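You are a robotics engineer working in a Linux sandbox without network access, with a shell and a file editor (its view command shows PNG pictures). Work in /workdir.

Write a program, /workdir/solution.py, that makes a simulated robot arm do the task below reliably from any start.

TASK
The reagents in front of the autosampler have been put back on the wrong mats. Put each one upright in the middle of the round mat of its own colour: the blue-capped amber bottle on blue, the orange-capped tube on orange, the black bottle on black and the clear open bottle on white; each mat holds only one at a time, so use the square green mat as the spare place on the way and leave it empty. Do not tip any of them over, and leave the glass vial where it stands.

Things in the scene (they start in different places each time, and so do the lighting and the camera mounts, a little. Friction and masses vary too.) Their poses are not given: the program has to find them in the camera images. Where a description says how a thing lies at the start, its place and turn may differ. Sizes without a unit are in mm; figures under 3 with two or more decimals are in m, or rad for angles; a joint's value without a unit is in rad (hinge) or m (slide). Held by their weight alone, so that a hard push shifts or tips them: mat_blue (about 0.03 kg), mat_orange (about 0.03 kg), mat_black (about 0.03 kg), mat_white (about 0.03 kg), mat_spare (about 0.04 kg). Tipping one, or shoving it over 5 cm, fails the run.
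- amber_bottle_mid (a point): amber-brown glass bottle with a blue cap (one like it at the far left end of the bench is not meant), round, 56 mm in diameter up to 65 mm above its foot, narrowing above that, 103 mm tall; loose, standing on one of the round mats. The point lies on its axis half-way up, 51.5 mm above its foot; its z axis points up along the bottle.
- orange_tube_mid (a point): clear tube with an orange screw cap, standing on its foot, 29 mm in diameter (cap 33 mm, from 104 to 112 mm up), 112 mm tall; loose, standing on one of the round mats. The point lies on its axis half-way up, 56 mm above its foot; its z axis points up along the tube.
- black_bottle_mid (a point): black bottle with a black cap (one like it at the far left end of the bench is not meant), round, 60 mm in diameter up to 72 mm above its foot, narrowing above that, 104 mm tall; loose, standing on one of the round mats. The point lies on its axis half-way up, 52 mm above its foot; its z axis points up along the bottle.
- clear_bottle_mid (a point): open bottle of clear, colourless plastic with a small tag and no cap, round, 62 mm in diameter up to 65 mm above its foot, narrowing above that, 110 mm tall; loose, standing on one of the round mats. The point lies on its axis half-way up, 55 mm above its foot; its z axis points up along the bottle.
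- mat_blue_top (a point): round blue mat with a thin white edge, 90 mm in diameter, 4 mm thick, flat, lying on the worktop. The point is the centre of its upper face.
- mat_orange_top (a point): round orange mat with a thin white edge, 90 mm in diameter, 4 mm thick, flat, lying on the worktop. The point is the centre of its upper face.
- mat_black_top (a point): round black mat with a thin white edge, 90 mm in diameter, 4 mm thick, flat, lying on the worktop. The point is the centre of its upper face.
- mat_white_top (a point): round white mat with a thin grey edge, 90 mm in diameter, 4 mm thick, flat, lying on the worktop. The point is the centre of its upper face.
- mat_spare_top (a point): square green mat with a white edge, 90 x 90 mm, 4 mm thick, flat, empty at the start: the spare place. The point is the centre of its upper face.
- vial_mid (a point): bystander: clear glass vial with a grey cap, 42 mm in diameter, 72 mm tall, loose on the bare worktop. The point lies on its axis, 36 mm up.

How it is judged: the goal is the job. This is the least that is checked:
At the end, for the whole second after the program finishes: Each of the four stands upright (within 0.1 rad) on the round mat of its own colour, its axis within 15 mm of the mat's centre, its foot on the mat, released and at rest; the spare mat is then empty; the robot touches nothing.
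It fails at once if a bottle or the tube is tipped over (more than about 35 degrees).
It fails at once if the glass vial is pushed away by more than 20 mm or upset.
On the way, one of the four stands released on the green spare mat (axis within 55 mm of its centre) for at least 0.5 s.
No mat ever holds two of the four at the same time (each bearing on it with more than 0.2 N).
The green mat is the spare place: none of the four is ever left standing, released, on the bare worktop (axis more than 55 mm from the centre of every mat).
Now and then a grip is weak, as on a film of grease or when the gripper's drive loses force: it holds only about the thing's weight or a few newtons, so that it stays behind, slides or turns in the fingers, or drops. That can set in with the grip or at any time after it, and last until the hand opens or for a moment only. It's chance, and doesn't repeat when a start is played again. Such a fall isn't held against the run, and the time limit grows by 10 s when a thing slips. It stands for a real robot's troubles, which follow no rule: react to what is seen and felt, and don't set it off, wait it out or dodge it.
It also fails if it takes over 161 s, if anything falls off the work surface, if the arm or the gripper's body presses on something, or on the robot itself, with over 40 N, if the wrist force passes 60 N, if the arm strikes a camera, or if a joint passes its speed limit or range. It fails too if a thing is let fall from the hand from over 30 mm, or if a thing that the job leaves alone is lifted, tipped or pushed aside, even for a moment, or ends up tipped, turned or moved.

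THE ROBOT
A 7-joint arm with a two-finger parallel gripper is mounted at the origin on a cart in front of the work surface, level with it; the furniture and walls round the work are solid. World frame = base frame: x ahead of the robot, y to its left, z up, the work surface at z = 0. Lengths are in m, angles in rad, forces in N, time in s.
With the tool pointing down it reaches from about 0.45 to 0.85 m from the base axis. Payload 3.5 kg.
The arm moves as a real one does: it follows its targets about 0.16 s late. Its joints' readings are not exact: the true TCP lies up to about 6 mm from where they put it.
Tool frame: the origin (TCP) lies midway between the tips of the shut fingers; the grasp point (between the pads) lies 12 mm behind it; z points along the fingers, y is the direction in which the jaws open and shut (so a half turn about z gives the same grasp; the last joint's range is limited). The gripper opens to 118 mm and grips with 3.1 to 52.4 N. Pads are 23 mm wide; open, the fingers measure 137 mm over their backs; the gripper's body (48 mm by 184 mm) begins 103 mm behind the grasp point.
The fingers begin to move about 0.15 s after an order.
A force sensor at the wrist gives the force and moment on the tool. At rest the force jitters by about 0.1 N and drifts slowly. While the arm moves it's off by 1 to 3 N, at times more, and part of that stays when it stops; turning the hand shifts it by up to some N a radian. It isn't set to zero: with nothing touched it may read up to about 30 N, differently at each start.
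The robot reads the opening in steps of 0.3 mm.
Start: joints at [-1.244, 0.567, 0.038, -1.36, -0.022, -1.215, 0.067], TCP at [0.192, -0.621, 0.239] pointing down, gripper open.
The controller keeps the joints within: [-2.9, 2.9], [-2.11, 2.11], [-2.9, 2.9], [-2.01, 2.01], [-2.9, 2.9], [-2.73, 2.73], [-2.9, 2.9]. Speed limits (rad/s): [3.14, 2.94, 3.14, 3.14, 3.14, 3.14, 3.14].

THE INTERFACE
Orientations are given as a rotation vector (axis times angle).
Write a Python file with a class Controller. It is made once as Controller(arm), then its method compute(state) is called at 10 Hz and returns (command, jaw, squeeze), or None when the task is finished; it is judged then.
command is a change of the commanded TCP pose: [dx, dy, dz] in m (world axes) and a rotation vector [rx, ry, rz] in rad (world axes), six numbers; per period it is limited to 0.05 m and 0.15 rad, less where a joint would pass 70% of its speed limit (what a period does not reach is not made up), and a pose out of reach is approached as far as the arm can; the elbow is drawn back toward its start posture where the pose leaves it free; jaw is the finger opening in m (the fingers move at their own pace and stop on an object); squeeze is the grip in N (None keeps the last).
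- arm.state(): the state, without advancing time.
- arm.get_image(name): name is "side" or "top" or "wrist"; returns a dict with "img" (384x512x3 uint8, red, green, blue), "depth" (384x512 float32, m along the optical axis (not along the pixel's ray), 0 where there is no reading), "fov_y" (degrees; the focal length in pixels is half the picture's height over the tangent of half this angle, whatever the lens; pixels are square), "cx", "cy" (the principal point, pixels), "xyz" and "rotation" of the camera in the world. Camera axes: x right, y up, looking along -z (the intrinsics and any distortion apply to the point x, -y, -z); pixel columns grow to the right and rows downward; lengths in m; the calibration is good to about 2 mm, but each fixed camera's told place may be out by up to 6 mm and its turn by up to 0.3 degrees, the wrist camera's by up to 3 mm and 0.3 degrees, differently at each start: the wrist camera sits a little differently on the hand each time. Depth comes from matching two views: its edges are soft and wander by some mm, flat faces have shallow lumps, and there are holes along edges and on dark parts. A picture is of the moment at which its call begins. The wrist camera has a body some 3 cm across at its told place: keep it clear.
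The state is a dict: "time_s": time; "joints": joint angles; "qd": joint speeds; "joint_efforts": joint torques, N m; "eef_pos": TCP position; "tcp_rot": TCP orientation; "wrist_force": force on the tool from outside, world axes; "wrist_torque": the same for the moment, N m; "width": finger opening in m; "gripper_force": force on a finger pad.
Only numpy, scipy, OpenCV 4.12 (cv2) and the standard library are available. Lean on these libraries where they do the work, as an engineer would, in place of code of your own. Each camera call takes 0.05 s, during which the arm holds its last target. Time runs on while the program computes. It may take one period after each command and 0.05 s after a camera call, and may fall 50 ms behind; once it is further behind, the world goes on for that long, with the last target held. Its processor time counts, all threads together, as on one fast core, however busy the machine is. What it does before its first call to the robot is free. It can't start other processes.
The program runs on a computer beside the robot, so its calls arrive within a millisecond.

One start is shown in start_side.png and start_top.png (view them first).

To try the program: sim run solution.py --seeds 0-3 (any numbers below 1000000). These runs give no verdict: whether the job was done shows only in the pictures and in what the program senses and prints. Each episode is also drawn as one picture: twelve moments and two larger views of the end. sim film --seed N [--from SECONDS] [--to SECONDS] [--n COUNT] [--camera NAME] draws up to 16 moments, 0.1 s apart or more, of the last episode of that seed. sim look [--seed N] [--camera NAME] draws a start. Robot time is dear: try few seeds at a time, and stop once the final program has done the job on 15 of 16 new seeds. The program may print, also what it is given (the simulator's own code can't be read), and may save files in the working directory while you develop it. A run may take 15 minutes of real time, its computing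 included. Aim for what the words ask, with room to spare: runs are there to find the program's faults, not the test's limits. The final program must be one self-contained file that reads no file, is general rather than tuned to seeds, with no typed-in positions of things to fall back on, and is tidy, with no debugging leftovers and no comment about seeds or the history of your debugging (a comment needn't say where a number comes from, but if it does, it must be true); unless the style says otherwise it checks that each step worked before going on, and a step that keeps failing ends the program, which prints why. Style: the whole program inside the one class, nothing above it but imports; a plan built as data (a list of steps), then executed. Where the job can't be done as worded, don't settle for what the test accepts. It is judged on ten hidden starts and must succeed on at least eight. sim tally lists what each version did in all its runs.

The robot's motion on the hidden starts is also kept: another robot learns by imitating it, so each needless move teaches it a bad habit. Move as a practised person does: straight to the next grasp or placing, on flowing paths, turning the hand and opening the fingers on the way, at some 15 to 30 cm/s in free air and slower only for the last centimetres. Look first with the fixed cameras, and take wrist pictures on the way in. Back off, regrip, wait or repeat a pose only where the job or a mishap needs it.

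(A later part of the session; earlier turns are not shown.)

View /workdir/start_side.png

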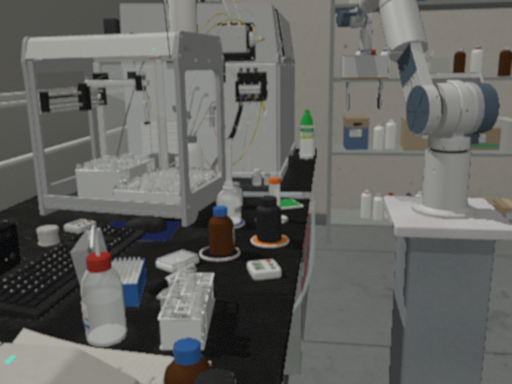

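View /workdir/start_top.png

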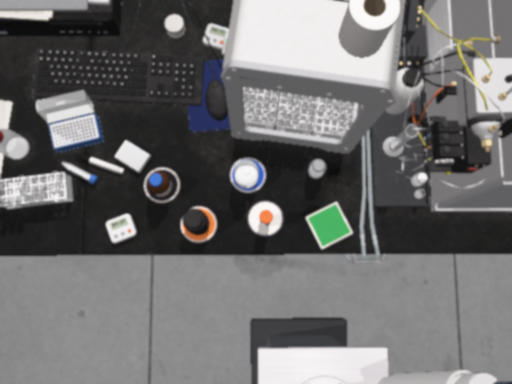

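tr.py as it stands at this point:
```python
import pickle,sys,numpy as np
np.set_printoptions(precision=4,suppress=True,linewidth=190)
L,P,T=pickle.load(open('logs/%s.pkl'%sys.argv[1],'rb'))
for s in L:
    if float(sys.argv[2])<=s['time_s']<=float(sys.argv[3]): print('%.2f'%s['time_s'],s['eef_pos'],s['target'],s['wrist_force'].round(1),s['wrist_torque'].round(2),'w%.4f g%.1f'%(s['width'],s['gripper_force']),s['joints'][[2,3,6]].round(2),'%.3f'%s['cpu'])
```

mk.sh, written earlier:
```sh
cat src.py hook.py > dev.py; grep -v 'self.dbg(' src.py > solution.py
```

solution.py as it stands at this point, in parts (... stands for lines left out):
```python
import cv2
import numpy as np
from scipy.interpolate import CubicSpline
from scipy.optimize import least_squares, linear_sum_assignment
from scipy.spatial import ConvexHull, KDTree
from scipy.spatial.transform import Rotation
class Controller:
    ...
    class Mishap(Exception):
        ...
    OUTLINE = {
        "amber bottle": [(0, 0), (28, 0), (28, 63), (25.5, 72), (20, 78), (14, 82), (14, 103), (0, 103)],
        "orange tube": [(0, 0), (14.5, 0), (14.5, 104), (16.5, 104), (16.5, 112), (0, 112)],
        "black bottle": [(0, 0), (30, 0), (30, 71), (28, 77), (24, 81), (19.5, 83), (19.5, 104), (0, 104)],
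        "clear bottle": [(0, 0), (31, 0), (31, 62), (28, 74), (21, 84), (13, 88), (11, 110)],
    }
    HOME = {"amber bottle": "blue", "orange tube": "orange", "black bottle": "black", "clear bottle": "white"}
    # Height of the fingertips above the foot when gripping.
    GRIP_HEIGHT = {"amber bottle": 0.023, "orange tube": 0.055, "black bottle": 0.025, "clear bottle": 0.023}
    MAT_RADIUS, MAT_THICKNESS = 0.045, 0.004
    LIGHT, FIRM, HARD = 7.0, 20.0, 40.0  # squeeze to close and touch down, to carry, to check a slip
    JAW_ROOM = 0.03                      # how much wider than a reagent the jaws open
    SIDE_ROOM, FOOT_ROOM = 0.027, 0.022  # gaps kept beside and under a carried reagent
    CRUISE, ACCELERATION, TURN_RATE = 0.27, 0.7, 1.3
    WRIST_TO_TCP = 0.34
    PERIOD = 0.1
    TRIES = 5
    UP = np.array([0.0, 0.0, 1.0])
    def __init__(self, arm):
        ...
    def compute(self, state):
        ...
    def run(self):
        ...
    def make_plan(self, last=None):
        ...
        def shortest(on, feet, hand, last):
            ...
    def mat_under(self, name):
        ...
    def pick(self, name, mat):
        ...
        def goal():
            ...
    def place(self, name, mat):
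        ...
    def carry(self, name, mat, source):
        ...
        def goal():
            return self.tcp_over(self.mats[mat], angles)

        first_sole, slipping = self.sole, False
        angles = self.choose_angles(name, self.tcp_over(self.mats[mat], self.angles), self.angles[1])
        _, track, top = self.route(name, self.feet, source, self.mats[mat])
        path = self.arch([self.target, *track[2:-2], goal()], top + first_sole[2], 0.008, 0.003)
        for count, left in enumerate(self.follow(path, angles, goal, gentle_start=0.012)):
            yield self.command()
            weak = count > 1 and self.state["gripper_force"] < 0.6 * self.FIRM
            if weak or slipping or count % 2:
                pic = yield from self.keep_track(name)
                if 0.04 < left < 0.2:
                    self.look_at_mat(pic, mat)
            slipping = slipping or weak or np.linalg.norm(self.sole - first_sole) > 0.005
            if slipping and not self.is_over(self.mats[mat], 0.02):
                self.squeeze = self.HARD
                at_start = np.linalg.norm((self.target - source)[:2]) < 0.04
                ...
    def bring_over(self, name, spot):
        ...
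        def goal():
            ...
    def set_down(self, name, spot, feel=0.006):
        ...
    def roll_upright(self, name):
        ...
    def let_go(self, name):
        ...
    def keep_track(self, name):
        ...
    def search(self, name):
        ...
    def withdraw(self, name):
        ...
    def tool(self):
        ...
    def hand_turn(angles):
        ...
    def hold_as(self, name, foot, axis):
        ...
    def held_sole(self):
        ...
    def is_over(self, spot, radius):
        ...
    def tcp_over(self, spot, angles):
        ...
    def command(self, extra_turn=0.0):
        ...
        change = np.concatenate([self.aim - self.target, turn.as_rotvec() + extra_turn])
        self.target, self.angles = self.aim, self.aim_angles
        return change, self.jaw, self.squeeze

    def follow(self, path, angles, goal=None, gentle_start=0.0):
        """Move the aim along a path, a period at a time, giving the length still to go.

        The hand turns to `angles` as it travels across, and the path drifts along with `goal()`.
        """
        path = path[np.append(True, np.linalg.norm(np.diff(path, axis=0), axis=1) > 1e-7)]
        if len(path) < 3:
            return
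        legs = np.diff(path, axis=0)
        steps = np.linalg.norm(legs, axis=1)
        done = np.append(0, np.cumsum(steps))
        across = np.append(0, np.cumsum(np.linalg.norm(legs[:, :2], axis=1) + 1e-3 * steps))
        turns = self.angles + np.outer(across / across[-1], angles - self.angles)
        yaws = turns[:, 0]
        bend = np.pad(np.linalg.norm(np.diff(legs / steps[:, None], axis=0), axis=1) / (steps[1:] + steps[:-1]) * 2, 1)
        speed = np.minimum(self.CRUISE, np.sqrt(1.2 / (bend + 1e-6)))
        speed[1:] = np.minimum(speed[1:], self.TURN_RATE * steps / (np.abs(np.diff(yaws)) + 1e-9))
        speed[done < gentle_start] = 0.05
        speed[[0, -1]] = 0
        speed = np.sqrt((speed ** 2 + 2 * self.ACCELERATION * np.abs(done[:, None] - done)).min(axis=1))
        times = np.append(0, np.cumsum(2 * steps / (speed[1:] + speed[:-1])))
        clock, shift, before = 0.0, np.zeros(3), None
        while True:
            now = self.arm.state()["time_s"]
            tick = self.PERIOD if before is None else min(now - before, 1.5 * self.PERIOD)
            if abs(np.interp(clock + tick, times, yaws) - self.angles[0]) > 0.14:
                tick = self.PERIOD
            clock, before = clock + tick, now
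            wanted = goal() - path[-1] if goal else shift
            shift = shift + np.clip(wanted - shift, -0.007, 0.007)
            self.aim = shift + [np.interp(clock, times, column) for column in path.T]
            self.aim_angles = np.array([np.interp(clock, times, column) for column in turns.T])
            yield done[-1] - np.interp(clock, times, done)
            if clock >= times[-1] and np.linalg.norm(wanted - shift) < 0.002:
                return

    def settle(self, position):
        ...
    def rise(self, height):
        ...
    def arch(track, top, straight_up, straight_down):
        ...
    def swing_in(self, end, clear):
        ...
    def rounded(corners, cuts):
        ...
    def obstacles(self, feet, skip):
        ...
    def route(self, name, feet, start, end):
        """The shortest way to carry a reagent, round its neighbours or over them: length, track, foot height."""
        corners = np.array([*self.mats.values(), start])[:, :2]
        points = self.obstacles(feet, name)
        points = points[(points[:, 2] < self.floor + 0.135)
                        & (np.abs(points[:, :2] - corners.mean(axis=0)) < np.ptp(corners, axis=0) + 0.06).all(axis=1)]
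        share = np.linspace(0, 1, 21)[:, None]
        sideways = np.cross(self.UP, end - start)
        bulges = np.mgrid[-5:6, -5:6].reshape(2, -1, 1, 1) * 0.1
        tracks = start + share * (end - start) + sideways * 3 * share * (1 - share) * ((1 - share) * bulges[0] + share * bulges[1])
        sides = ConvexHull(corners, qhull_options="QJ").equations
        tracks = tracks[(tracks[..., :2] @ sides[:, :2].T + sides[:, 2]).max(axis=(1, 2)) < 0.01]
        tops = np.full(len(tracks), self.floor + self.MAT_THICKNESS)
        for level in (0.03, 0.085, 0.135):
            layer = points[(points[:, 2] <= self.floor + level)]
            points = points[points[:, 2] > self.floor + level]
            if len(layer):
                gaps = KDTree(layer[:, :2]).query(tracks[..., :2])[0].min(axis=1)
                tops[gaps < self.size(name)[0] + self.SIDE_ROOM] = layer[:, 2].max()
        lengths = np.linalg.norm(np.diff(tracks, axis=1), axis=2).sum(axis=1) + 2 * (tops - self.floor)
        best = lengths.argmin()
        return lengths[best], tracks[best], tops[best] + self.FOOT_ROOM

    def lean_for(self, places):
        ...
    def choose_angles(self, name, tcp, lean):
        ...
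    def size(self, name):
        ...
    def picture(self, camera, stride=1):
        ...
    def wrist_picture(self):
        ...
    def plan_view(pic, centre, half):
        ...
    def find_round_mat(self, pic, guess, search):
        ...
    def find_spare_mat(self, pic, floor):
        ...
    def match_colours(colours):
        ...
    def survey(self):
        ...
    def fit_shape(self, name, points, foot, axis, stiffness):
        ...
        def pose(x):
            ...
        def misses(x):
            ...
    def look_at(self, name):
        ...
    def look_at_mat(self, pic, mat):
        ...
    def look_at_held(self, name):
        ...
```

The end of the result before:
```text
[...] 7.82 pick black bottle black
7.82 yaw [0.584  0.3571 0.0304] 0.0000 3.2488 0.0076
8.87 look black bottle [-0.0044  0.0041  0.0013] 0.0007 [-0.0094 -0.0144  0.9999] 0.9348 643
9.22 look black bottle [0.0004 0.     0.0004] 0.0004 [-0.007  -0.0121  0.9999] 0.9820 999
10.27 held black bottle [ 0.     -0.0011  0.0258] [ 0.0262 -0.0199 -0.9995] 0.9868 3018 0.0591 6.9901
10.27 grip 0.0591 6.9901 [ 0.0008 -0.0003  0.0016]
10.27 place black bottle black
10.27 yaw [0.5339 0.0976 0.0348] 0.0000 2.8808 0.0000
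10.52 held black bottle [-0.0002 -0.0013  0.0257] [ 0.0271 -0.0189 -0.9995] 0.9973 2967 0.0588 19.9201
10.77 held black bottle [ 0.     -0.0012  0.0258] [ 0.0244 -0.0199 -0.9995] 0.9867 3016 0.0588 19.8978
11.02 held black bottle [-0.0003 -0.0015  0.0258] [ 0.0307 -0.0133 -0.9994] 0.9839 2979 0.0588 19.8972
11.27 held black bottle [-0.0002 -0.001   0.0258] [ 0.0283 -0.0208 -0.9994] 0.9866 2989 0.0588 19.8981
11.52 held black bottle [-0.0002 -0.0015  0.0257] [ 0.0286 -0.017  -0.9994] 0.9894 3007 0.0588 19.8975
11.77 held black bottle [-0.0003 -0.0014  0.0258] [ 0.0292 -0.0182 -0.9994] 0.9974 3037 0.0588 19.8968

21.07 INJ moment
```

```bash
cd /workdir; sim film --seed 10 --from 20.8 --to 21.6 --n 8 --camera wrist; sim film --seed 13 --from 5.2 --to 6.7 --n 12 --camera side; tail -5 logs/18555.txt; python3 tr.py 14180 5 7
```

```text
picture: /workdir/pics/part_0_10.png
picture: /workdir/pics/part_1_13.png
20.82 held clear bottle [-0.0008 -0.0025  0.0243] [ 0.0235 -0.0001 -0.9997] 0.9485 2945 0.0608 19.9975
20.82 mat white [0.006 0.002 0.   ] 0.51680624
21.07 held clear bottle [-0.0009 -0.0026  0.0241] [ 0.026   0.0011 -0.9997] 0.9402 2942 0.0608 19.9976
21.07 mat white [-0.005 -0.002  0.   ] 0.595855
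21.07 INJ moment
5.05 [ 0.4544 -0.0151  0.1353] [0.4745 0.0246 0.1853] [-0.8 10.8  1.4] [-0.17 -0.05  0.19] w0.0542 g19.9 [-0.51 -1.91 -2.48] 0.001
5.15 [ 0.4597 -0.0029  0.1583] [0.492  0.0602 0.187 ] [ 0.5 12.1  3. ] [-0.13 -0.01  0.21] w0.0542 g19.9 [-0.51 -1.87 -2.46] 0.059
5.30 [0.4722 0.0178 0.1824] [0.5038 0.0845 0.187 ] [-1.1 11.6  2.5] [-0.22  0.01  0.23] w0.0542 g19.9 [-0.51 -1.82 -2.45] 0.002
5.40 [0.4842 0.0404 0.1888] [0.5212 0.1212 0.194 ] [-1.2 10.9  3.4] [-0.13 -0.04  0.25] w0.0562 g0.2 [-0.49 -1.79 -2.45] 0.094
5.55 [0.501  0.0767 0.1906] [0.5212 0.1212 0.194 ] [-1.2 11.9  3.3] [-0.08 -0.05  0.26] w0.0571 g0.0 [-0.44 -1.74 -2.46] 0.021
5.70 [0.5171 0.1101 0.1949] [0.5212 0.1212 0.194 ] [ 0.5 14.5  3.3] [ 0.1  -0.16  0.31] w0.0574 g0.0 [-0.39 -1.69 -2.47] 0.001
5.80 [0.5194 0.1179 0.1953] [0.5212 0.1212 0.194 ] [-0.5 13.4  3.8] [ 0.   -0.09  0.3 ] w0.0622 g0.0 [-0.38 -1.68 -2.47] 0.000
5.90 [0.5195 0.1213 0.1945] [0.5212 0.1212 0.1956] [-1.  13.1  3.9] [-0.01 -0.08  0.3 ] w0.0807 g0.0 [-0.36 -1.67 -2.46] 0.002
6.00 [0.52   0.1219 0.1934] [0.5212 0.1212 0.1956] [-0.5 13.   3.6] [-0.02 -0.1   0.31] w0.0852 g0.0 [-0.35 -1.67 -2.46] 0.000
6.10 [0.5209 0.1216 0.1938] [0.5212 0.1212 0.1956] [-0.4 12.8  3.5] [-0.04 -0.09  0.31] w0.0861 g0.0 [-0.34 -1.67 -2.45] 0.036
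6.25 [0.5223 0.1213 0.1962] [0.5212 0.1212 0.1956] [-0.5 12.8  3.8] [-0.03 -0.1   0.3 ] w0.0861 g0.0 [-0.33 -1.67 -2.45] 0.035
6.40 [0.5231 0.1214 0.1974] [0.5212 0.1212 0.1956] [-0.3 12.8  3.8] [-0.03 -0.09  0.31] w0.0861 g0.0 [-0.32 -1.67 -2.44] 0.031
6.55 [0.5229 0.1214 0.1975] [0.5212 0.1212 0.1956] [-0.  12.7  3.5] [-0.02 -0.09  0.31] w0.0861 g0.0 [-0.31 -1.68 -2.44] 0.033
```

View /workdir/pics/part_0_10.png

View /workdir/pics/part_1_13.png

View /workdir/pics/film_44_13.png

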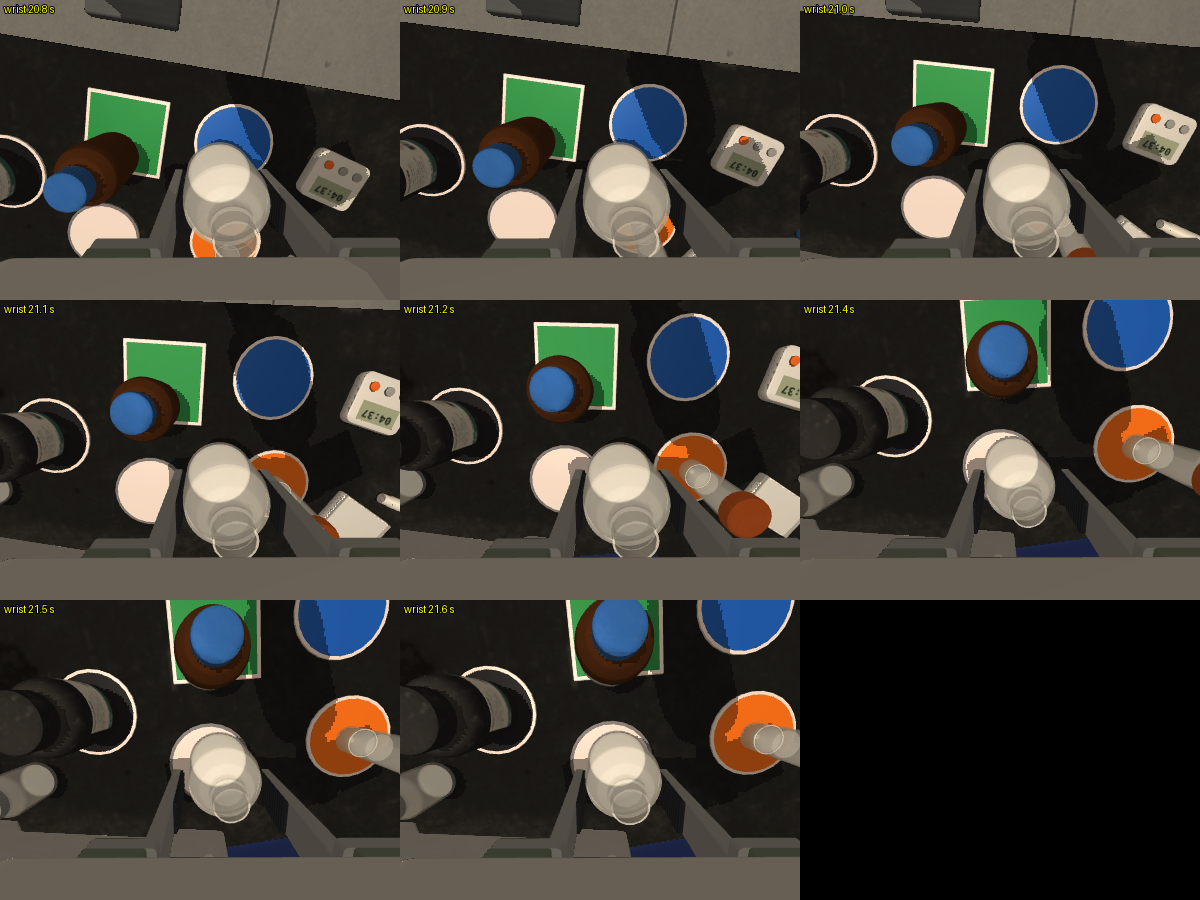

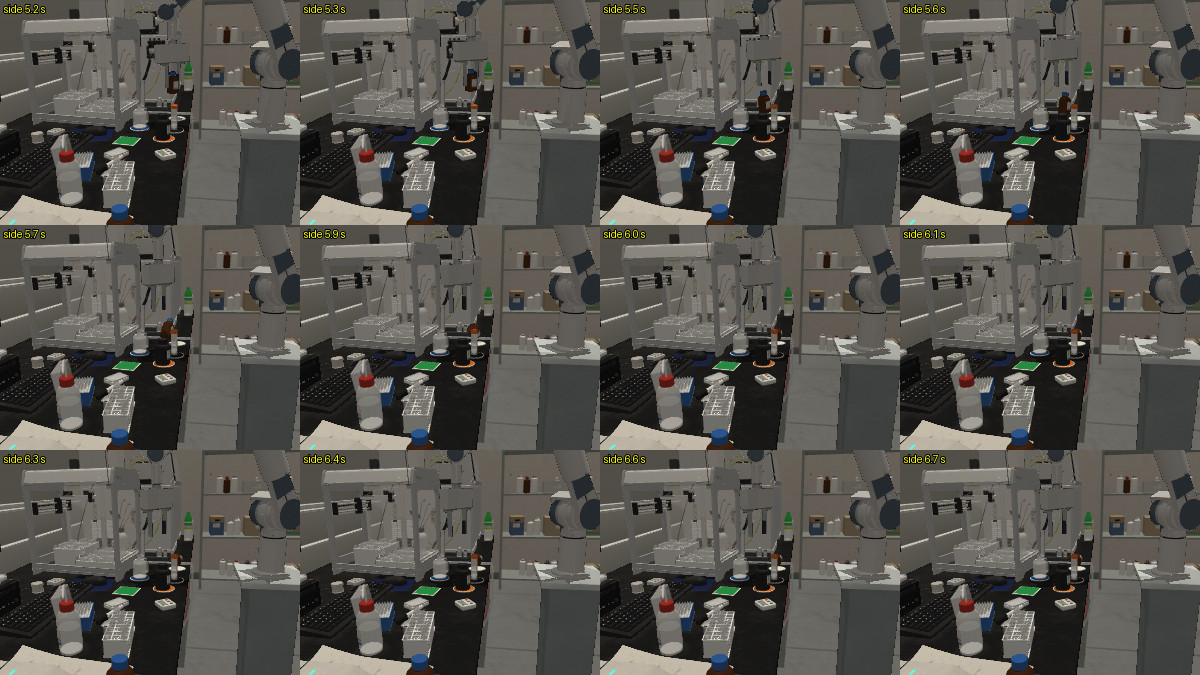

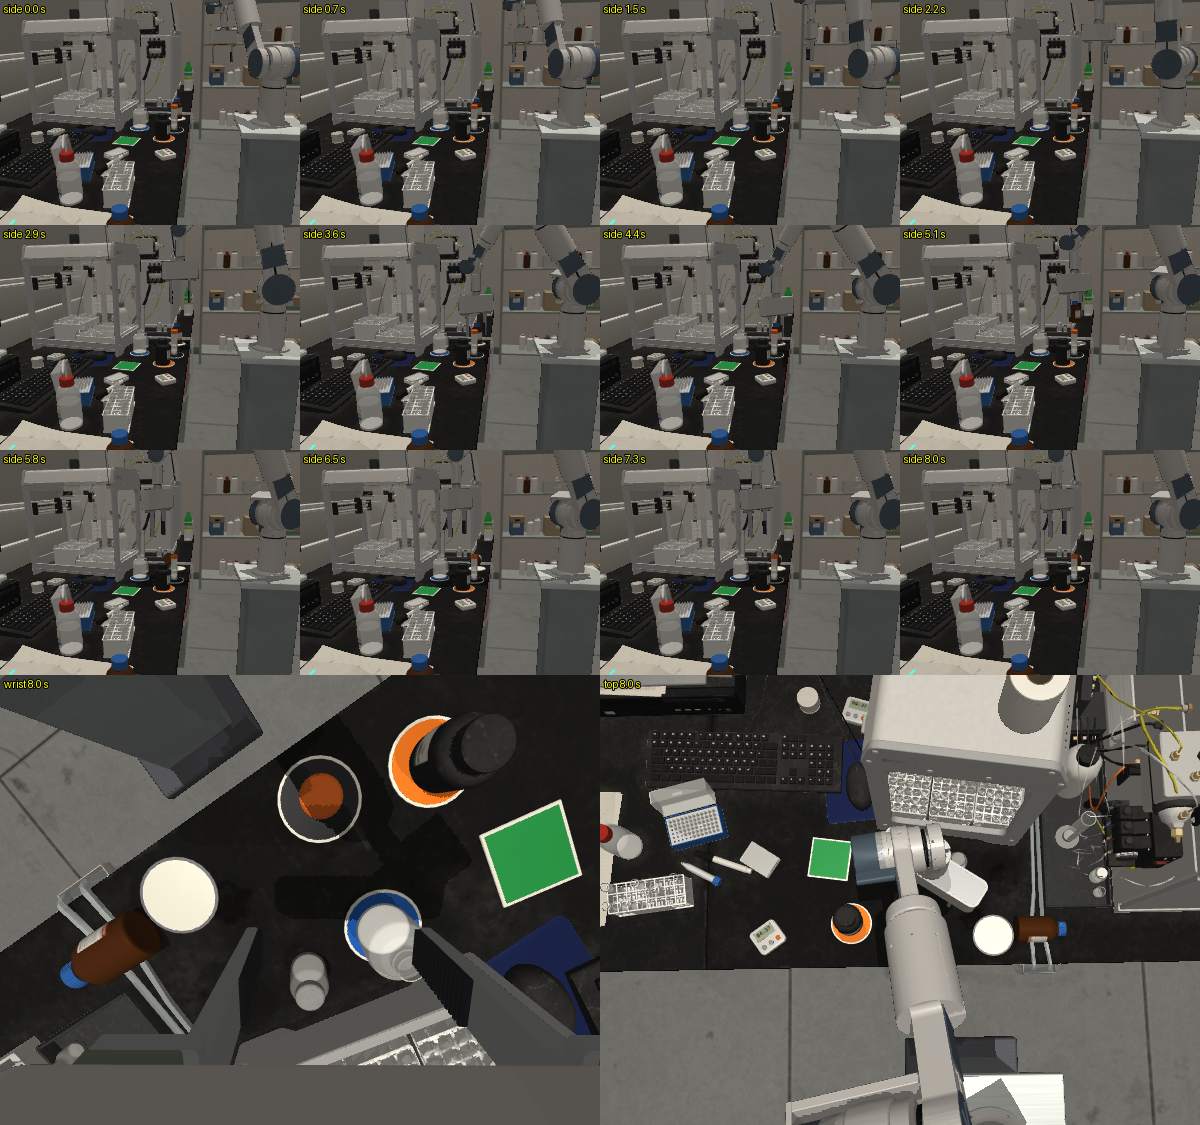

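```bash
cd /workdir; python3 - <<'E'
s=open('src.py').read()
def rep(a,b,n=1):
    global s
    assert s.count(a)==n,(a,s.count(a))
    s=s.replace(a,b)
rep("7.0, 20.0, 40.0  # squeeze to close and touch down, to carry, to check a slip","7.0, 15.0, 35.0  # squeeze to close and touch down, to carry, to stop a slip")
rep('''            if slipping and not self.is_over(self.mats[mat], 0.02):
                self.squeeze = self.HARD
''','''            # A hard grip is for high up only: lower down it could ram a slid reagent into the bench.
            high = self.target[2] - self.sole[2] > self.floor + 0.09
            self.squeeze = self.HARD if slipping and high else self.FIRM
            if slipping and not self.is_over(self.mats[mat], 0.02):
''')
rep('''            self.aim_angles = np.array([np.interp(clock''','''            if goal and clock > times[-1] / 2:
                self.aim[2] = max(self.aim[2], min(goal()[2], self.target[2] + 0.025))
            self.aim_angles = np.array([np.interp(clock''')
rep("and the path drifts along with `goal()`.","and the path drifts along with `goal()`,\n        never coming down below it.")
rep("+ 2 * (tops - self.floor)","+ 3 * (tops - self.floor)")
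rep('''"""The shortest way to carry a reagent, round its neighbours or over them: length, track, foot height."""''','''"""The best way to carry a reagent, round its neighbours or else over them: cost, track, foot height."""''')
rep("lengths = np.linalg","costs = np.linalg");rep("best = lengths.argmin()","best = costs.argmin()");rep("return lengths[best]","return costs[best]")
open('src.py','w').write(s)
E
sh mk.sh; (cat dev.py inj.py; echo "KINDS=['low','moment','low']") > fault.py; (cat dev.py inj.py; echo "KINDS=['moment','moment','low']") > fault2.py; rm logs/*; sim run fault.py --seeds 10 & sim run fault2.py --seeds 16; wait; grep -v ' mat ' logs/31471.txt | grep -A22 INJ | cut -c1-120
```

```bash
cd /workdir; cat solution.py
```

```text
seed 16: ran (12.9 s, 0.1 s of it while the program computed)
  peaks (forces smoothed over 0.04 s; joint_speed as a share of its limit): {'wrist_N': 41.86, 'joint_speed': 0.3}
  printed:
    id 31471
    inject moment clear bottle 5.55
    8.8 s: the clear bottle slipped and was put down to be gripped anew
    Stopped: the clear bottle is not seen standing anywhere near; it has probably fallen over
seed 16 drawn, picture: /workdir/pics/film_46_16.png
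1 run
seed 10: ran (34.53 s, 0.08 s of it while the program computed)
  peaks (forces smoothed over 0.04 s; joint_speed as a share of its limit): {'wrist_N': 21.7, 'joint_speed': 0.29}
  printed:
    id 18555
    inject low amber bottle 5.5833
    8.2 s: the amber bottle slipped and was put down to be gripped anew
    inject moment clear bottle 21.3833
    inject low amber bottle 25.9333
    28.7 s: the amber bottle slipped and was put down to be gripped anew
    Done: each reagent was seen standing on its own mat.
seed 10 drawn, picture: /workdir/pics/film_45_10.png
1 run
5.55 INJ moment
5.80 held clear bottle [-0.0036 -0.001   0.0319] [ 0.0325 -0.0069 -0.9994] 0.9437 2734 0.0625 0.0000
5.80 SLIP True [-0.0501  0.1488  0.0419] 0.0509
5.95 held clear bottle [-0.0131 -0.0055  0.071 ] [ 0.0262  0.0484 -0.9985] 0.9290 1618 0.0636 0.0000
5.95 SLIP True [-0.0541  0.1794  0.0003] 0.0192
6.10 held clear bottle [-0.0239 -0.0009  0.0616] [ 0.0277 -0.0012 -0.9996] 0.9515 1851 0.0514 16.3332
6.25 held clear bottle [-0.0253 -0.0004  0.0604] [ 0.0336 -0.0061 -0.9994] 0.9482 1833 0.0506 14.6033
6.40 held clear bottle [-0.0183 -0.0008  0.0625] [-0.0717 -0.0011 -0.9974] 0.9693 1955 0.0506 12.4111
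6.55 held clear bottle [-0.0157 -0.0006  0.0625] [-0.1086 -0.0016 -0.9941] 0.9583 2012 0.0506 12.3964
6.55 yaw [0.4323 0.2164 0.0773] 0.0000 2.8797 0.0000
6.80 held clear bottle [-0.0099 -0.0011  0.0629] [-0.1945  0.0049 -0.9809] 0.9858 2112 0.0503 12.3242
6.80 SLIP False [-0.0106  0.0009 -0.    ] 0.1280
6.95 held clear bottle [-0.0054 -0.0009  0.0631] [-0.2586  0.0028 -0.966 ] 0.9808 2181 0.0503 12.3180
7.10 held clear bottle [-0.0077 -0.0008  0.063 ] [-0.226  -0.0001 -0.9741] 0.9778 2157 0.0503 12.3161
7.55 land 0.0026 13.6395
8.85 look clear bottle [0.0069 0.0087 0.0033] 0.0028 [0.0327 0.0027 0.9995] 0.6866 2197
8.85 pick clear bottle green
8.85 yaw [0.4758 0.1877 0.033 ] 0.0000 2.9626 0.0000
```

```text
import cv2
import numpy as np
from scipy.interpolate import CubicSpline
from scipy.optimize import least_squares, linear_sum_assignment
from scipy.spatial import ConvexHull, KDTree
from scipy.spatial.transform import Rotation


class Controller:
    """Sorts four reagents onto the mats of their own colours by way of a spare mat.

    The overhead camera maps the bench, the plan is a list of pick and place steps, and the wrist
    camera refines each place on the way in and watches whatever is held. After a mishap the rest
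    of the plan is made anew. The hand works with its camera toward the robot, because the rear
    mats leave no room for it on the autosampler's side.
    """

    class Mishap(Exception):
        """A step did not work; the job can go on from a new plan."""

    # Outline of each reagent as (radius, height) corners from the foot up, in mm.
    OUTLINE = {
        "amber bottle": [(0, 0), (28, 0), (28, 63), (25.5, 72), (20, 78), (14, 82), (14, 103), (0, 103)],
        "orange tube": [(0, 0), (14.5, 0), (14.5, 104), (16.5, 104), (16.5, 112), (0, 112)],
        "black bottle": [(0, 0), (30, 0), (30, 71), (28, 77), (24, 81), (19.5, 83), (19.5, 104), (0, 104)],
        "clear bottle": [(0, 0), (31, 0), (31, 62), (28, 74), (21, 84), (13, 88), (11, 110)],
    }
    HOME = {"amber bottle": "blue", "orange tube": "orange", "black bottle": "black", "clear bottle": "white"}
    # Height of the fingertips above the foot when gripping.
    GRIP_HEIGHT = {"amber bottle": 0.023, "orange tube": 0.055, "black bottle": 0.025, "clear bottle": 0.023}
    MAT_RADIUS, MAT_THICKNESS = 0.045, 0.004
    LIGHT, FIRM, HARD = 7.0, 15.0, 35.0  # squeeze to close and touch down, to carry, to stop a slip
    JAW_ROOM = 0.03                      # how much wider than a reagent the jaws open
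    SIDE_ROOM, FOOT_ROOM = 0.027, 0.022  # gaps kept beside and under a carried reagent
    CRUISE, ACCELERATION, TURN_RATE = 0.27, 0.7, 1.3
    WRIST_TO_TCP = 0.34
    PERIOD = 0.1
    TRIES = 5
    UP = np.array([0.0, 0.0, 1.0])

    def __init__(self, arm):
        self.arm = arm
        self.script = self.run()

    def compute(self, state):
        self.state = state
        return next(self.script, None)

    # ------------------------------------------------------------------ plan

    def run(self):
        """Survey the bench, then execute the plan step by step."""
        self.target, turn = self.tool()
        self.angles = np.array([np.arctan2(*turn.as_matrix()[1::-1, 0]), 0.0])
        self.aim, self.aim_angles = self.target, self.angles
        self.jaw, self.squeeze = self.state["width"], self.LIGHT
        mishaps = dict.fromkeys(self.HOME, 0)
        try:
            self.survey()
            plan = self.make_plan()
            while plan:
                action, name, *place = plan.pop(0)
                try:
                    yield from getattr(self, action)(name, *place)
                except self.Mishap as mishap:
                    print(f"{self.state['time_s']:.1f} s: the {name} {mishap}")
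                    mishaps[name] += 1
                    if mishaps[name] == self.TRIES:
                        raise RuntimeError(f"handling the {name} failed {self.TRIES} times")
                    plan = self.make_plan(name)
            print("Done: each reagent was seen standing on its own mat.")
        except RuntimeError as error:
            print("Stopped:", error)

    def make_plan(self, last=None):
        """The steps of the shortest order of moves that brings every reagent home."""
        def shortest(on, feet, hand, last):
            free = [mat for mat in self.mats if mat not in on.values()]
            astray = [name for name in on if on[name] is None] or [name for name in on if on[name] != self.HOME[name]]
            moves = [(name, self.HOME[name]) for name in astray if self.HOME[name] in free]
            options = []
            for name, mat in moves or [(name, free[-1]) for name in astray]:
                centre = self.mats[mat]
                length, steps = shortest({**on, name: mat}, {**feet, name: centre}, centre, name)
                length += np.linalg.norm(feet[name] - hand) + self.route(name, feet, feet[name], centre)[0]
                options.append((length, [("pick", name, mat), ("place", name, mat)] + steps))
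            return min(options, default=(0.0, [("withdraw", last)]))

        return shortest({name: self.mat_under(name) for name in self.feet}, self.feet, self.target, last)[1]

    def mat_under(self, name):
        """The mat on which a reagent stands properly, if any."""
        for mat, centre in self.mats.items():
            if np.linalg.norm((self.feet[name] - centre)[:2]) < (0.009 if mat == self.HOME[name] else 0.03):
                return mat
        return None

    # ----------------------------------------------------------------- steps

    def pick(self, name, mat):
        """Go to a reagent, looking at it on the way in, and grip it in a way that also suits its next mat."""
        def goal():
            return self.feet[name] + self.UP * self.GRIP_HEIGHT[name]

        end, clear = goal(), self.floor + 0.105
        diameter = 2 * self.OUTLINE[name][1][0] / 1000
        distance = np.linalg.norm((end - self.target)[:2])
        angles = self.choose_angles(name, end, self.lean_for([end, self.mats[mat]]))
        if not self.aligned:
            path = self.swing_in(end, clear)
        elif distance < 0.03 and self.target[2] < clear:
            path, angles = np.linspace(self.target, end), self.angles
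        else:
            path = self.arch([self.target, end], self.floor + 0.16, clear - self.target[2], clear - end[2])
        self.squeeze = self.LIGHT
        looks, seen = [clear - end[2] + 0.09, clear - end[2] + 0.01], False
        for left in self.follow(path, angles, goal):
            yield self.command()
            if self.state["eef_pos"][2] > self.floor + 0.12:
                self.jaw = diameter + self.JAW_ROOM
            if looks and left < looks[0]:
                looks.pop(0)
                seen = self.look_at(name) or seen
                if not looks and not seen:
                    yield from self.search(name)
                    raise self.Mishap("was not where expected")
        yield from self.settle(goal())
        self.jaw, self.unloaded = 0.0, self.state["wrist_force"][2]
        for _ in range(12):
            yield self.command()
            if self.state["width"] < diameter + 0.004:
                break
        self.squeeze = self.FIRM
        tcp, turn = self.tool()
        self.hold_as(name, turn.inv().apply(self.feet[name] - tcp), turn.inv().apply(self.UP))
        self.look_at_held(name)
        if abs(self.state["width"] - diameter) > 0.006:
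            yield from self.search(name)
            raise self.Mishap("was not gripped properly")

    def place(self, name, mat):
        """Carry the held reagent to a mat, stand it there and check that it stands well."""
        spot = self.feet[name]
        arrived = yield from self.carry(name, mat, spot)
        if not arrived and not self.is_over(spot, 0.04):
            # Over the bare worktop: try to lift it again before letting go of it there.
            spot = np.append(self.held_sole()[:2], spot[2])
            yield from self.bring_over(name, spot)
            arrived = yield from self.carry(name, mat, spot)
        if arrived:
            yield from self.set_down(name, self.mats[mat])
            if self.mat_under(name) != mat:
                raise self.Mishap(f"came to stand off the middle of the {mat} mat")
            return
        if self.held_sole()[2] < spot[2] + 0.003:
            spot = np.append(self.held_sole()[:2], spot[2])
        yield from self.bring_over(name, spot)
        yield from self.set_down(name, spot, feel=0.0)
        raise self.Mishap("slipped and was put down to be gripped anew")

    def carry(self, name, mat, source):
        """Bring the held reagent to just above a mat. False if it slips while still low or at the start."""
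        def goal():
            return self.tcp_over(self.mats[mat], angles)

        first_sole, slipping = self.sole, False
        angles = self.choose_angles(name, self.tcp_over(self.mats[mat], self.angles), self.angles[1])
        _, track, top = self.route(name, self.feet, source, self.mats[mat])
        path = self.arch([self.target, *track[2:-2], goal()], top + first_sole[2], 0.008, 0.003)
        for count, left in enumerate(self.follow(path, angles, goal, gentle_start=0.012)):
            yield self.command()
            weak = count > 1 and self.state["gripper_force"] < 0.6 * self.FIRM
            if weak or slipping or count % 2:
                pic = yield from self.keep_track(name)
                if 0.04 < left < 0.2:
                    self.look_at_mat(pic, mat)
            slipping = slipping or weak or np.linalg.norm(self.sole - first_sole) > 0.005
            # A hard grip is for high up only: lower down it could ram a slid reagent into the bench.
            high = self.target[2] - self.sole[2] > self.floor + 0.09
            self.squeeze = self.HARD if slipping and high else self.FIRM
            if slipping and not self.is_over(self.mats[mat], 0.02):
                at_start = np.linalg.norm((self.target - source)[:2]) < 0.04
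                if at_start or self.held_sole()[2] < self.floor + 0.006:
                    return False
        return True

    def bring_over(self, name, spot):
        """Bring a slipping reagent straight to just above a spot close by."""
        def goal():
            return self.tcp_over(spot, self.angles)

        for _ in self.follow(np.linspace(self.target, goal()), self.angles, goal):
            yield self.command()
            yield from self.keep_track(name)

    def set_down(self, name, spot, feel=0.006):
        """Lower the held reagent until it is felt to land (at most `feel` too far), let go, see that it stands."""
        for _ in range(30):
            gap = self.held_sole()[2] - spot[2]
            if gap < 0.012:
                self.squeeze = self.LIGHT
            if gap > 0.004:
                self.unloaded = min(self.state["wrist_force"][2], self.unloaded + 1)
            if self.state["wrist_force"][2] > self.unloaded + 4 or gap < -feel:
                break
            self.aim = self.aim - self.UP * 0.0012
            yield self.command()
        self.feet[name] = np.append(self.held_sole()[:2], spot[2])
        self.squeeze = self.LIGHT
        yield from self.roll_upright(name)
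        self.aim = self.aim + self.UP * 0.002
        yield from self.let_go(name)
        if not self.look_at(name):
            yield from self.search(name)
            raise self.Mishap("did not stand still when let go")

    def roll_upright(self, name):
        """Stand up a reagent that has turned in the fingers by rolling it about the edge it has landed on."""
        tcp, turn = self.tool()
        axis = turn.apply(self.held[1])
        tilt = np.arccos(min(axis[2], 1))
        if tilt < 0.1:
            return
        lean = np.append(axis[:2], 0) / np.sin(tilt)
        edge = self.held_sole() + lean * self.size(name)[0] * np.cos(tilt)
        lever, start = tcp + 0.012 * self.UP - edge, self.aim
        for angle in np.linspace(0, tilt, 10)[1:]:
            self.aim = start + Rotation.from_rotvec(np.cross(lean, self.UP) * angle).apply(lever) - lever
            yield self.command()
        yield self.command()

    def let_go(self, name):
        self.jaw = 2 * self.size(name)[0] + self.JAW_ROOM
        for _ in range(10):
            yield self.command()
            if self.state["width"] > self.jaw - 0.015:
                return

    def keep_track(self, name):
        """Look at the held reagent and return the picture; if it has left the fingers, find it again."""
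        pic, there = self.look_at_held(name)
        if not there or self.state["width"] < 0.015:
            self.feet[name] = np.append(self.held_sole()[:2], self.floor + self.MAT_THICKNESS)
            yield from self.search(name)
            raise self.Mishap("dropped from the fingers")
        if self.held_sole()[2] > self.floor + 0.012:
            self.unloaded = self.state["wrist_force"][2]
        return pic

    def search(self, name):
        """Open the hand, rise and find a reagent that is not where it should be."""
        yield from self.let_go(name)
        yield from self.rise(0.19)
        for _ in range(4):
            yield self.command()
            points = self.wrist_picture()[1]
            points = points[np.abs(points[:, 2] - self.floor - self.size(name)[1]) < 0.012]
            known = self.obstacles(self.feet, name)
            known = KDTree(known[known[:, 2] > self.floor + 0.08, :2])
            points = points[known.query(points[:, :2])[0] > 0.033]
            if len(points) > 20:
                self.feet[name] = np.append(np.median(points[:, :2], axis=0), self.feet[name][2])
                if self.look_at(name):
                    return
        raise RuntimeError(f"the {name} is not seen standing anywhere near; it has probably fallen over")

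    def withdraw(self, name):
        """Lift the hand clear of the last reagent and check that it still stands."""
        yield from self.rise(0.15)
        yield self.command()
        if name and not (self.look_at(name) and self.mat_under(name) == self.HOME[name]):
            raise self.Mishap("moved as the hand left it")

    # ---------------------------------------------------------------- motion

    def tool(self):
        return self.state["eef_pos"], Rotation.from_rotvec(self.state["tcp_rot"])

    @staticmethod
    def hand_turn(angles):
        """Orientation of the downward hand for `angles`: its yaw, and its lean toward the camera's side."""
        return Rotation.from_euler("xyz", [np.pi, angles[1], angles[0]])

    def hold_as(self, name, foot, axis):
        """Note a reagent's foot and axis in the tool frame, and its sole: the foot at its lowest edge's level."""
        self.held = foot, axis
        up = self.tool()[1].inv().apply(self.UP)
        self.sole = foot - up * self.size(name)[0] * np.linalg.norm(np.cross(axis, up))

    def held_sole(self):
        tcp, turn = self.tool()
        return tcp + turn.apply(self.sole)

    def is_over(self, spot, radius):
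        return np.linalg.norm((self.held_sole() - spot)[:2]) < radius

    def tcp_over(self, spot, angles):
        """Where the TCP has to be for the held reagent to hover just above a spot."""
        return spot + 0.002 * self.UP - self.hand_turn(angles).apply(self.sole)

    def command(self, extra_turn=0.0):
        """The order that moves the commanded pose to the pose now aimed at."""
        turn = self.hand_turn(self.aim_angles) * self.hand_turn(self.angles).inv()
        change = np.concatenate([self.aim - self.target, turn.as_rotvec() + extra_turn])
        self.target, self.angles = self.aim, self.aim_angles
        return change, self.jaw, self.squeeze
< truncated lines 307-390 >
...   for end, length in zip((before, after), cut))
            pieces.append(last + share * (first - last))
            pieces.append((1 - share) ** 2 * first + 2 * share * (1 - share) * corner + share ** 2 * second)
            last = second
        return np.vstack(pieces + [last + share * (corners[-1] - last)])

    def obstacles(self, feet, skip):
        """Top points of everything on the bench but the named reagent."""
        angles = np.linspace(0, 2 * np.pi, 16, endpoint=False)
        rim = np.column_stack([np.cos(angles), np.sin(angles), np.zeros(16)])
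        return np.vstack([self.fixed] + [foot + rim * self.size(name)[0] + self.UP * self.size(name)[1]
                                        for name, foot in feet.items() if name != skip])

    def route(self, name, feet, start, end):
        """The best way to carry a reagent, round its neighbours or else over them: cost, track, foot height."""
        corners = np.array([*self.mats.values(), start])[:, :2]
        points = self.obstacles(feet, name)
        points = points[(points[:, 2] < self.floor + 0.135)
                        & (np.abs(points[:, :2] - corners.mean(axis=0)) < np.ptp(corners, axis=0) + 0.06).all(axis=1)]
        share = np.linspace(0, 1, 21)[:, None]
        sideways = np.cross(self.UP, end - start)
        bulges = np.mgrid[-5:6, -5:6].reshape(2, -1, 1, 1) * 0.1
        tracks = start + share * (end - start) + sideways * 3 * share * (1 - share) * ((1 - share) * bulges[0] + share * bulges[1])
        sides = ConvexHull(corners, qhull_options="QJ").equations
        tracks = tracks[(tracks[..., :2] @ sides[:, :2].T + sides[:, 2]).max(axis=(1, 2)) < 0.01]
        tops = np.full(len(tracks), self.floor + self.MAT_THICKNESS)
        for level in (0.03, 0.085, 0.135):
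            layer = points[(points[:, 2] <= self.floor + level)]
            points = points[points[:, 2] > self.floor + level]
            if len(layer):
                gaps = KDTree(layer[:, :2]).query(tracks[..., :2])[0].min(axis=1)
                tops[gaps < self.size(name)[0] + self.SIDE_ROOM] = layer[:, 2].max()
        costs = np.linalg.norm(np.diff(tracks, axis=1), axis=2).sum(axis=1) + 3 * (tops - self.floor)
        best = costs.argmin()
        return costs[best], tracks[best], tops[best] + self.FOOT_ROOM

    def lean_for(self, places):
        """How far the hand must lean back for the wrist to keep 6 cm from tall things at these places."""
        tall = self.fixed[self.fixed[:, 2] > self.floor + 0.3, :2]
        gap = min(np.linalg.norm(tall - place[:2], axis=1).min(initial=1.0) for place in places)
        return np.clip((0.06 - gap) / self.WRIST_TO_TCP, 0, 0.08)

    def choose_angles(self, name, tcp, lean):
        """Hand angles at `tcp` that keep it clear, as near as may be to jaws along the bench."""
        points = self.obstacles(self.feet, name) - tcp
        points = points[np.linalg.norm(points[:, :2], axis=1) < 0.17]
        # Fingers, body and camera as boxes: centre, half sizes, height of the underside, room wanted.
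        parts = [((0, 0), (0.012, self.size(name)[0] + self.JAW_ROOM / 2 + 0.01), -0.01, 0.02),
                 ((0, 0), (0.024, 0.092), 0.105, 0.04),
                 ((0.074, -0.02), (0.018, 0.018), 0.16, 0.04)]
        # Close to the base the elbow has to swing out, which uses up some of the last joint's range.
        most = np.interp(np.hypot(*tcp[:2]) - lean * self.WRIST_TO_TCP, [0.42, 0.44, 0.53], [1.6, 2.15, 2.7])
        yaws = np.arctan2(tcp[1], tcp[0]) + np.linspace(1.3, most, 30)
        costs = 0.01 * np.abs(yaws - np.pi)
        for i, yaw in enumerate(yaws):
            local = (points @ self.hand_turn((yaw, 0)).as_matrix())[:, :2]
            for centre, half, underside, room in parts:
                beside = np.maximum(np.abs(local[points[:, 2] > underside] - centre) - half, 0)
                costs[i] += room - np.linalg.norm(beside, axis=1).min(initial=room)
        return np.array([yaws[costs.argmin()], lean])

    # ------------------------------------------------------------ perception

    def size(self, name):
        """Greatest radius and height of a reagent."""
        return np.max(self.OUTLINE[name], axis=0) / 1000

    def picture(self, camera, stride=1):
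        """Take a picture and add the world point of every `stride`th pixel (NaN without depth)."""
        pic = dict(self.arm.get_image(camera), stride=stride)
        rows, cols = pic["depth"].shape
        pic["focal"] = rows / 2 / np.tan(np.radians(pic["fov_y"]) / 2)
        pic["axes"] = Rotation.from_rotvec(pic["rotation"]).as_matrix()
        v, u = np.mgrid[:rows:stride, :cols:stride]
        rays = np.dstack([(u - pic["cx"]) / pic["focal"], (pic["cy"] - v) / pic["focal"], np.full(u.shape, -1.0)])
        depth = pic["depth"][::stride, ::stride, None]
        pic["points"] = (rays * np.where(depth > 0, depth, np.nan)) @ pic["axes"].T + pic["xyz"]
        return pic

    def wrist_picture(self):
        """A wrist picture, and those of its points that are not on the hand itself."""
        self.state = self.arm.state()
        pic = self.picture("wrist", 2)
        tcp, turn = self.tool()
        x, y, z = np.moveaxis((pic["points"] - tcp) @ turn.as_matrix(), 2, 0)
        finger = (np.abs(x) < 0.02) & (np.abs(np.abs(y) - self.state["width"] / 2 - 0.007) < 0.011) & (z < 0.008)
        body = cv2.dilate((z < -0.105).astype(np.uint8), np.ones((7, 7))) > 0
        return pic, pic["points"][np.isfinite(z) & ~finger & ~body]

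    @staticmethod
    def plan_view(pic, centre, half):
        """Colours and measured heights on a level 1 mm grid of `half` cells to each side of `centre`."""
        dx, dy = np.mgrid[-half:half + 1, -half:half + 1] * 0.001
        local = (np.dstack([dx, dy, 0 * dx]) + centre - pic["xyz"]) @ pic["axes"]
        u = (pic["cx"] - pic["focal"] * local[..., 0] / local[..., 2]).astype(np.float32)
        v = (pic["cy"] + pic["focal"] * local[..., 1] / local[..., 2]).astype(np.float32)
        colours = cv2.remap(pic["img"], u, v, cv2.INTER_LINEAR).astype(np.float32)
        heights = cv2.remap(pic["points"][..., 2].astype(np.float32), u / pic["stride"], v / pic["stride"],
                            cv2.INTER_NEAREST, borderValue=1.0)
        return colours, heights - centre[2]

    def find_round_mat(self, pic, guess, search):
        """Match a mat's pale rim within `search` mm of `guess`: its centre, the share of rim seen, its colour."""
        rim = round(self.MAT_RADIUS * 1000)
        half = rim + search + 2
        colours, heights = self.plan_view(pic, guess, half)
        grey = cv2.GaussianBlur(np.sqrt(colours.mean(axis=2)), (0, 0), 1.0)
        slopes = np.gradient(grey)
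        hidden = cv2.dilate((heights > 0.025).astype(np.uint8), np.ones((3, 3))) > 0
        steepness = np.hypot(*slopes)
        weight = np.where(hidden, 0, 1 / (steepness + 0.15)).astype(np.float32)
        dx, dy = np.mgrid[-rim - 2:rim + 3, -rim - 2:rim + 3]
        radius = np.maximum(np.hypot(dx, dy), 1)
        ring = np.exp(-0.5 * (radius - rim) ** 2)
        ring /= ring.sum()
        score = sum(cv2.matchTemplate(slope * weight, (-ring * d / radius).astype(np.float32), cv2.TM_CCORR)
                    for slope, d in zip(slopes, (dx, dy)))
        best = np.array(np.unravel_index(score.argmax(), score.shape))
        face = tuple(slice(i, i + len(ring)) for i in best)
        open_face = (radius < rim - 6) & ~(heights[face] > 0.025) & (radius > rim - 14)
        colour = np.median(colours[face][open_face], axis=0) if open_face.any() else np.zeros(3)
        return guess + np.append(best - search, 0) * 0.001, score.max(), colour

    def find_spare_mat(self, pic, floor):
        """Centre of the green square lying at worktop level."""
        green = cv2.inRange(cv2.cvtColor(pic["img"], cv2.COLOR_RGB2HSV), (45, 70, 50), (85, 255, 255))
        green[np.abs(pic["points"][..., 2] - floor) > 0.02] = 0
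        count, _, stats, middles = cv2.connectedComponentsWithStats(green)
        if count < 2:
            raise RuntimeError("the green mat is not in sight")
        u, v = middles[1 + stats[1:, cv2.CC_STAT_AREA].argmax()]
        ray = pic["axes"] @ [u - pic["cx"], pic["cy"] - v, -pic["focal"]]
        return pic["xyz"] + ray * (floor + self.MAT_THICKNESS - pic["xyz"][2]) / ray[2]

    @staticmethod
    def match_colours(colours):
        """Indices of the blue, the orange, the black and the white one among four colours."""
        colours = np.array(colours)
        light = colours.mean(axis=1) / 255
        blueness = (colours[:, 2] - colours[:, 0]) / (colours.max(axis=1) + 40)
        fit = [3 * blueness, -3 * blueness, -light, light]
        return linear_sum_assignment(fit, maximize=True)[1]

    def survey(self):
        """Find the mats and the reagents on them in the overhead picture."""
        pic = self.picture("top")
        points = pic["points"]
        reach = np.hypot(points[..., 0], points[..., 1])
        in_reach = (reach > 0.35) & (reach < 0.9)
        floor = np.median(points[in_reach & (np.abs(points[..., 2]) < 0.02), 2])
        height = points[..., 2] - floor
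        count, labels = cv2.connectedComponents((in_reach & (height > 0.06) & (height < 0.15)).astype(np.uint8))
        found = []
        for label in np.flatnonzero(np.bincount(labels.ravel()) > 40)[1:]:
            blob = labels == label
            top = np.percentile(height[blob], 95)
            if not 0.085 < top < 0.135 or np.ptp(points[blob][:, :2], axis=0).max() > 0.09:
                continue
            cap = blob & (height > top - 0.015)
            foot = np.append(points[cap][:, :2].mean(axis=0), floor + self.MAT_THICKNESS)
            mat, rim, mat_colour = self.find_round_mat(pic, foot, 28)
            found.append((rim, foot, np.median(pic["img"][cap], axis=0), mat, mat_colour))
        found.sort(key=lambda item: -item[0])
        if len(found) < 4 or found[3][0] < 0.35:
            raise RuntimeError("four reagents on round mats are not in sight")
        _, feet, cap_colours, mats, mat_colours = zip(*found[:4])
        self.feet = {name: feet[i] for name, i in zip(self.HOME, self.match_colours(cap_colours))}
        self.mats = {mat: mats[i] for mat, i in zip(self.HOME.values(), self.match_colours(mat_colours))}
        self.mats["green"] = self.find_spare_mat(pic, floor)
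        self.floor = floor
        fixed = points[in_reach & (height > 0.014)]
        for foot in self.feet.values():
            fixed = fixed[np.linalg.norm(fixed[:, :2] - foot[:2], axis=1) > 0.05]
        fixed = fixed[np.argsort(-fixed[:, 2])]
        self.fixed = fixed[np.unique(np.round(fixed[:, :2] / 0.005) @ [1000, 1], return_index=True)[1]]
        self.aligned = False

    def fit_shape(self, name, points, foot, axis, stiffness):
        """Fit a reagent's outline to depth points: its foot, its axis and the share of points that agree."""
        points = points[::1 + len(points) // 400]
        corners = np.array(self.OUTLINE[name]) / 1000
        starts, edges = corners[:-1], np.diff(corners, axis=0)
        middle = self.size(name)[1] / 2
        across = np.linalg.svd(axis[None])[2][1:]

        def pose(x):
            new_axis = Rotation.from_rotvec(10 * x[3:] @ across).apply(axis)
            return foot + x[:3] + middle * (axis - new_axis), new_axis

        def misses(x):
            new_foot, new_axis = pose(x)
            along = (points - new_foot) @ new_axis
            out = np.linalg.norm(points - new_foot - along[:, None] * new_axis, axis=1)
            offsets = np.column_stack([out, along])[:, None] - starts
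            share = np.clip((offsets * edges).sum(axis=2) / (edges ** 2).sum(axis=1), 0, 1)
            gaps = np.linalg.norm(offsets - share[..., None] * edges, axis=2)
            inside = np.sign(offsets[..., 0] * edges[:, 1] - offsets[..., 1] * edges[:, 0])
            nearest = np.arange(len(points)), gaps.argmin(axis=1)
            return np.append(gaps[nearest] * inside[nearest], np.tile(0.2 * x[3:], stiffness))

        fit = least_squares(misses, np.zeros(5), loss="soft_l1", f_scale=0.001, max_nfev=15, ftol=1e-3)
        return *pose(fit.x), np.mean(np.abs(fit.fun[:len(points)]) < 0.003)

    def look_at(self, name):
        """Refine where a standing reagent and its mat are. False if it is not seen standing there."""
        pic, points = self.wrist_picture()
        radius, height = self.size(name)
        away = np.linalg.norm(points[:, :2] - self.feet[name][:2], axis=1)
        above = points[:, 2] - self.floor
        cap = points[(away < 0.045) & (np.abs(above - height) < 0.02)]
        worktop = points[(away > 0.06) & (away < 0.2) & (np.abs(above) < 0.025), 2]
        if len(cap) < 20:
            return False
        floor = np.percentile(worktop, 35) if len(worktop) > 500 else self.floor
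        foot = np.append(cap[:, :2].mean(axis=0), floor + self.MAT_THICKNESS)
        near = (np.linalg.norm(points[:, :2] - foot[:2], axis=1) < radius + 0.01) & (points[:, 2] > floor + 0.012)
        fitted, axis, agree = self.fit_shape(name, points[near], foot, self.UP, 100)
        if agree < 0.6 or axis[2] < np.cos(0.15):
            return False
        foot[:2] = (fitted + axis * height / 2)[:2]
        # The first sighting brings the whole overhead map into line with the hand; later ones only its level.
        shift = (foot - self.feet[name]) * (self.UP if self.aligned else 1)
        self.floor, self.fixed, self.aligned = floor, self.fixed + shift, True
        self.mats = {mat: centre + shift for mat, centre in self.mats.items()}
        self.feet = {other: place + shift for other, place in self.feet.items()}
        self.feet[name] = foot
        self.look_at_mat(pic, min(self.mats, key=lambda mat: np.linalg.norm(self.mats[mat] - foot)))
        return True

    def look_at_mat(self, pic, mat):
        """Refine where a round mat is, if enough of its rim shows."""
        if mat != "green":
            centre, rim, _ = self.find_round_mat(pic, self.mats[mat], 15)
            if rim > 0.4:
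                self.mats[mat] = centre

    def look_at_held(self, name):
        """Refine how a reagent sits in the hand: the picture, and whether the reagent is still there."""
        pic, points = self.wrist_picture()
        radius, height = self.size(name)
        tcp, turn = self.tool()
        local = (points[points[:, 2] > self.floor + 0.012] - tcp) @ turn.as_matrix()
        local = local[(np.abs(local) < [0.055, radius + 0.004, np.inf]).all(axis=1) & (local[:, 2] < self.held[0][2])]
        if np.count_nonzero(local[:, 2] < 0) < 30:
            return pic, False
        slid = np.percentile(local[:, 2], 3) + height - self.held[0][2]
        for slide in (0.0, slid):
            foot, axis, agree = self.fit_shape(name, local, self.held[0] + [0, 0, slide], self.held[1], 4)
            if agree > 0.75:
                self.hold_as(name, foot, axis)
                break
        return pic, True
```

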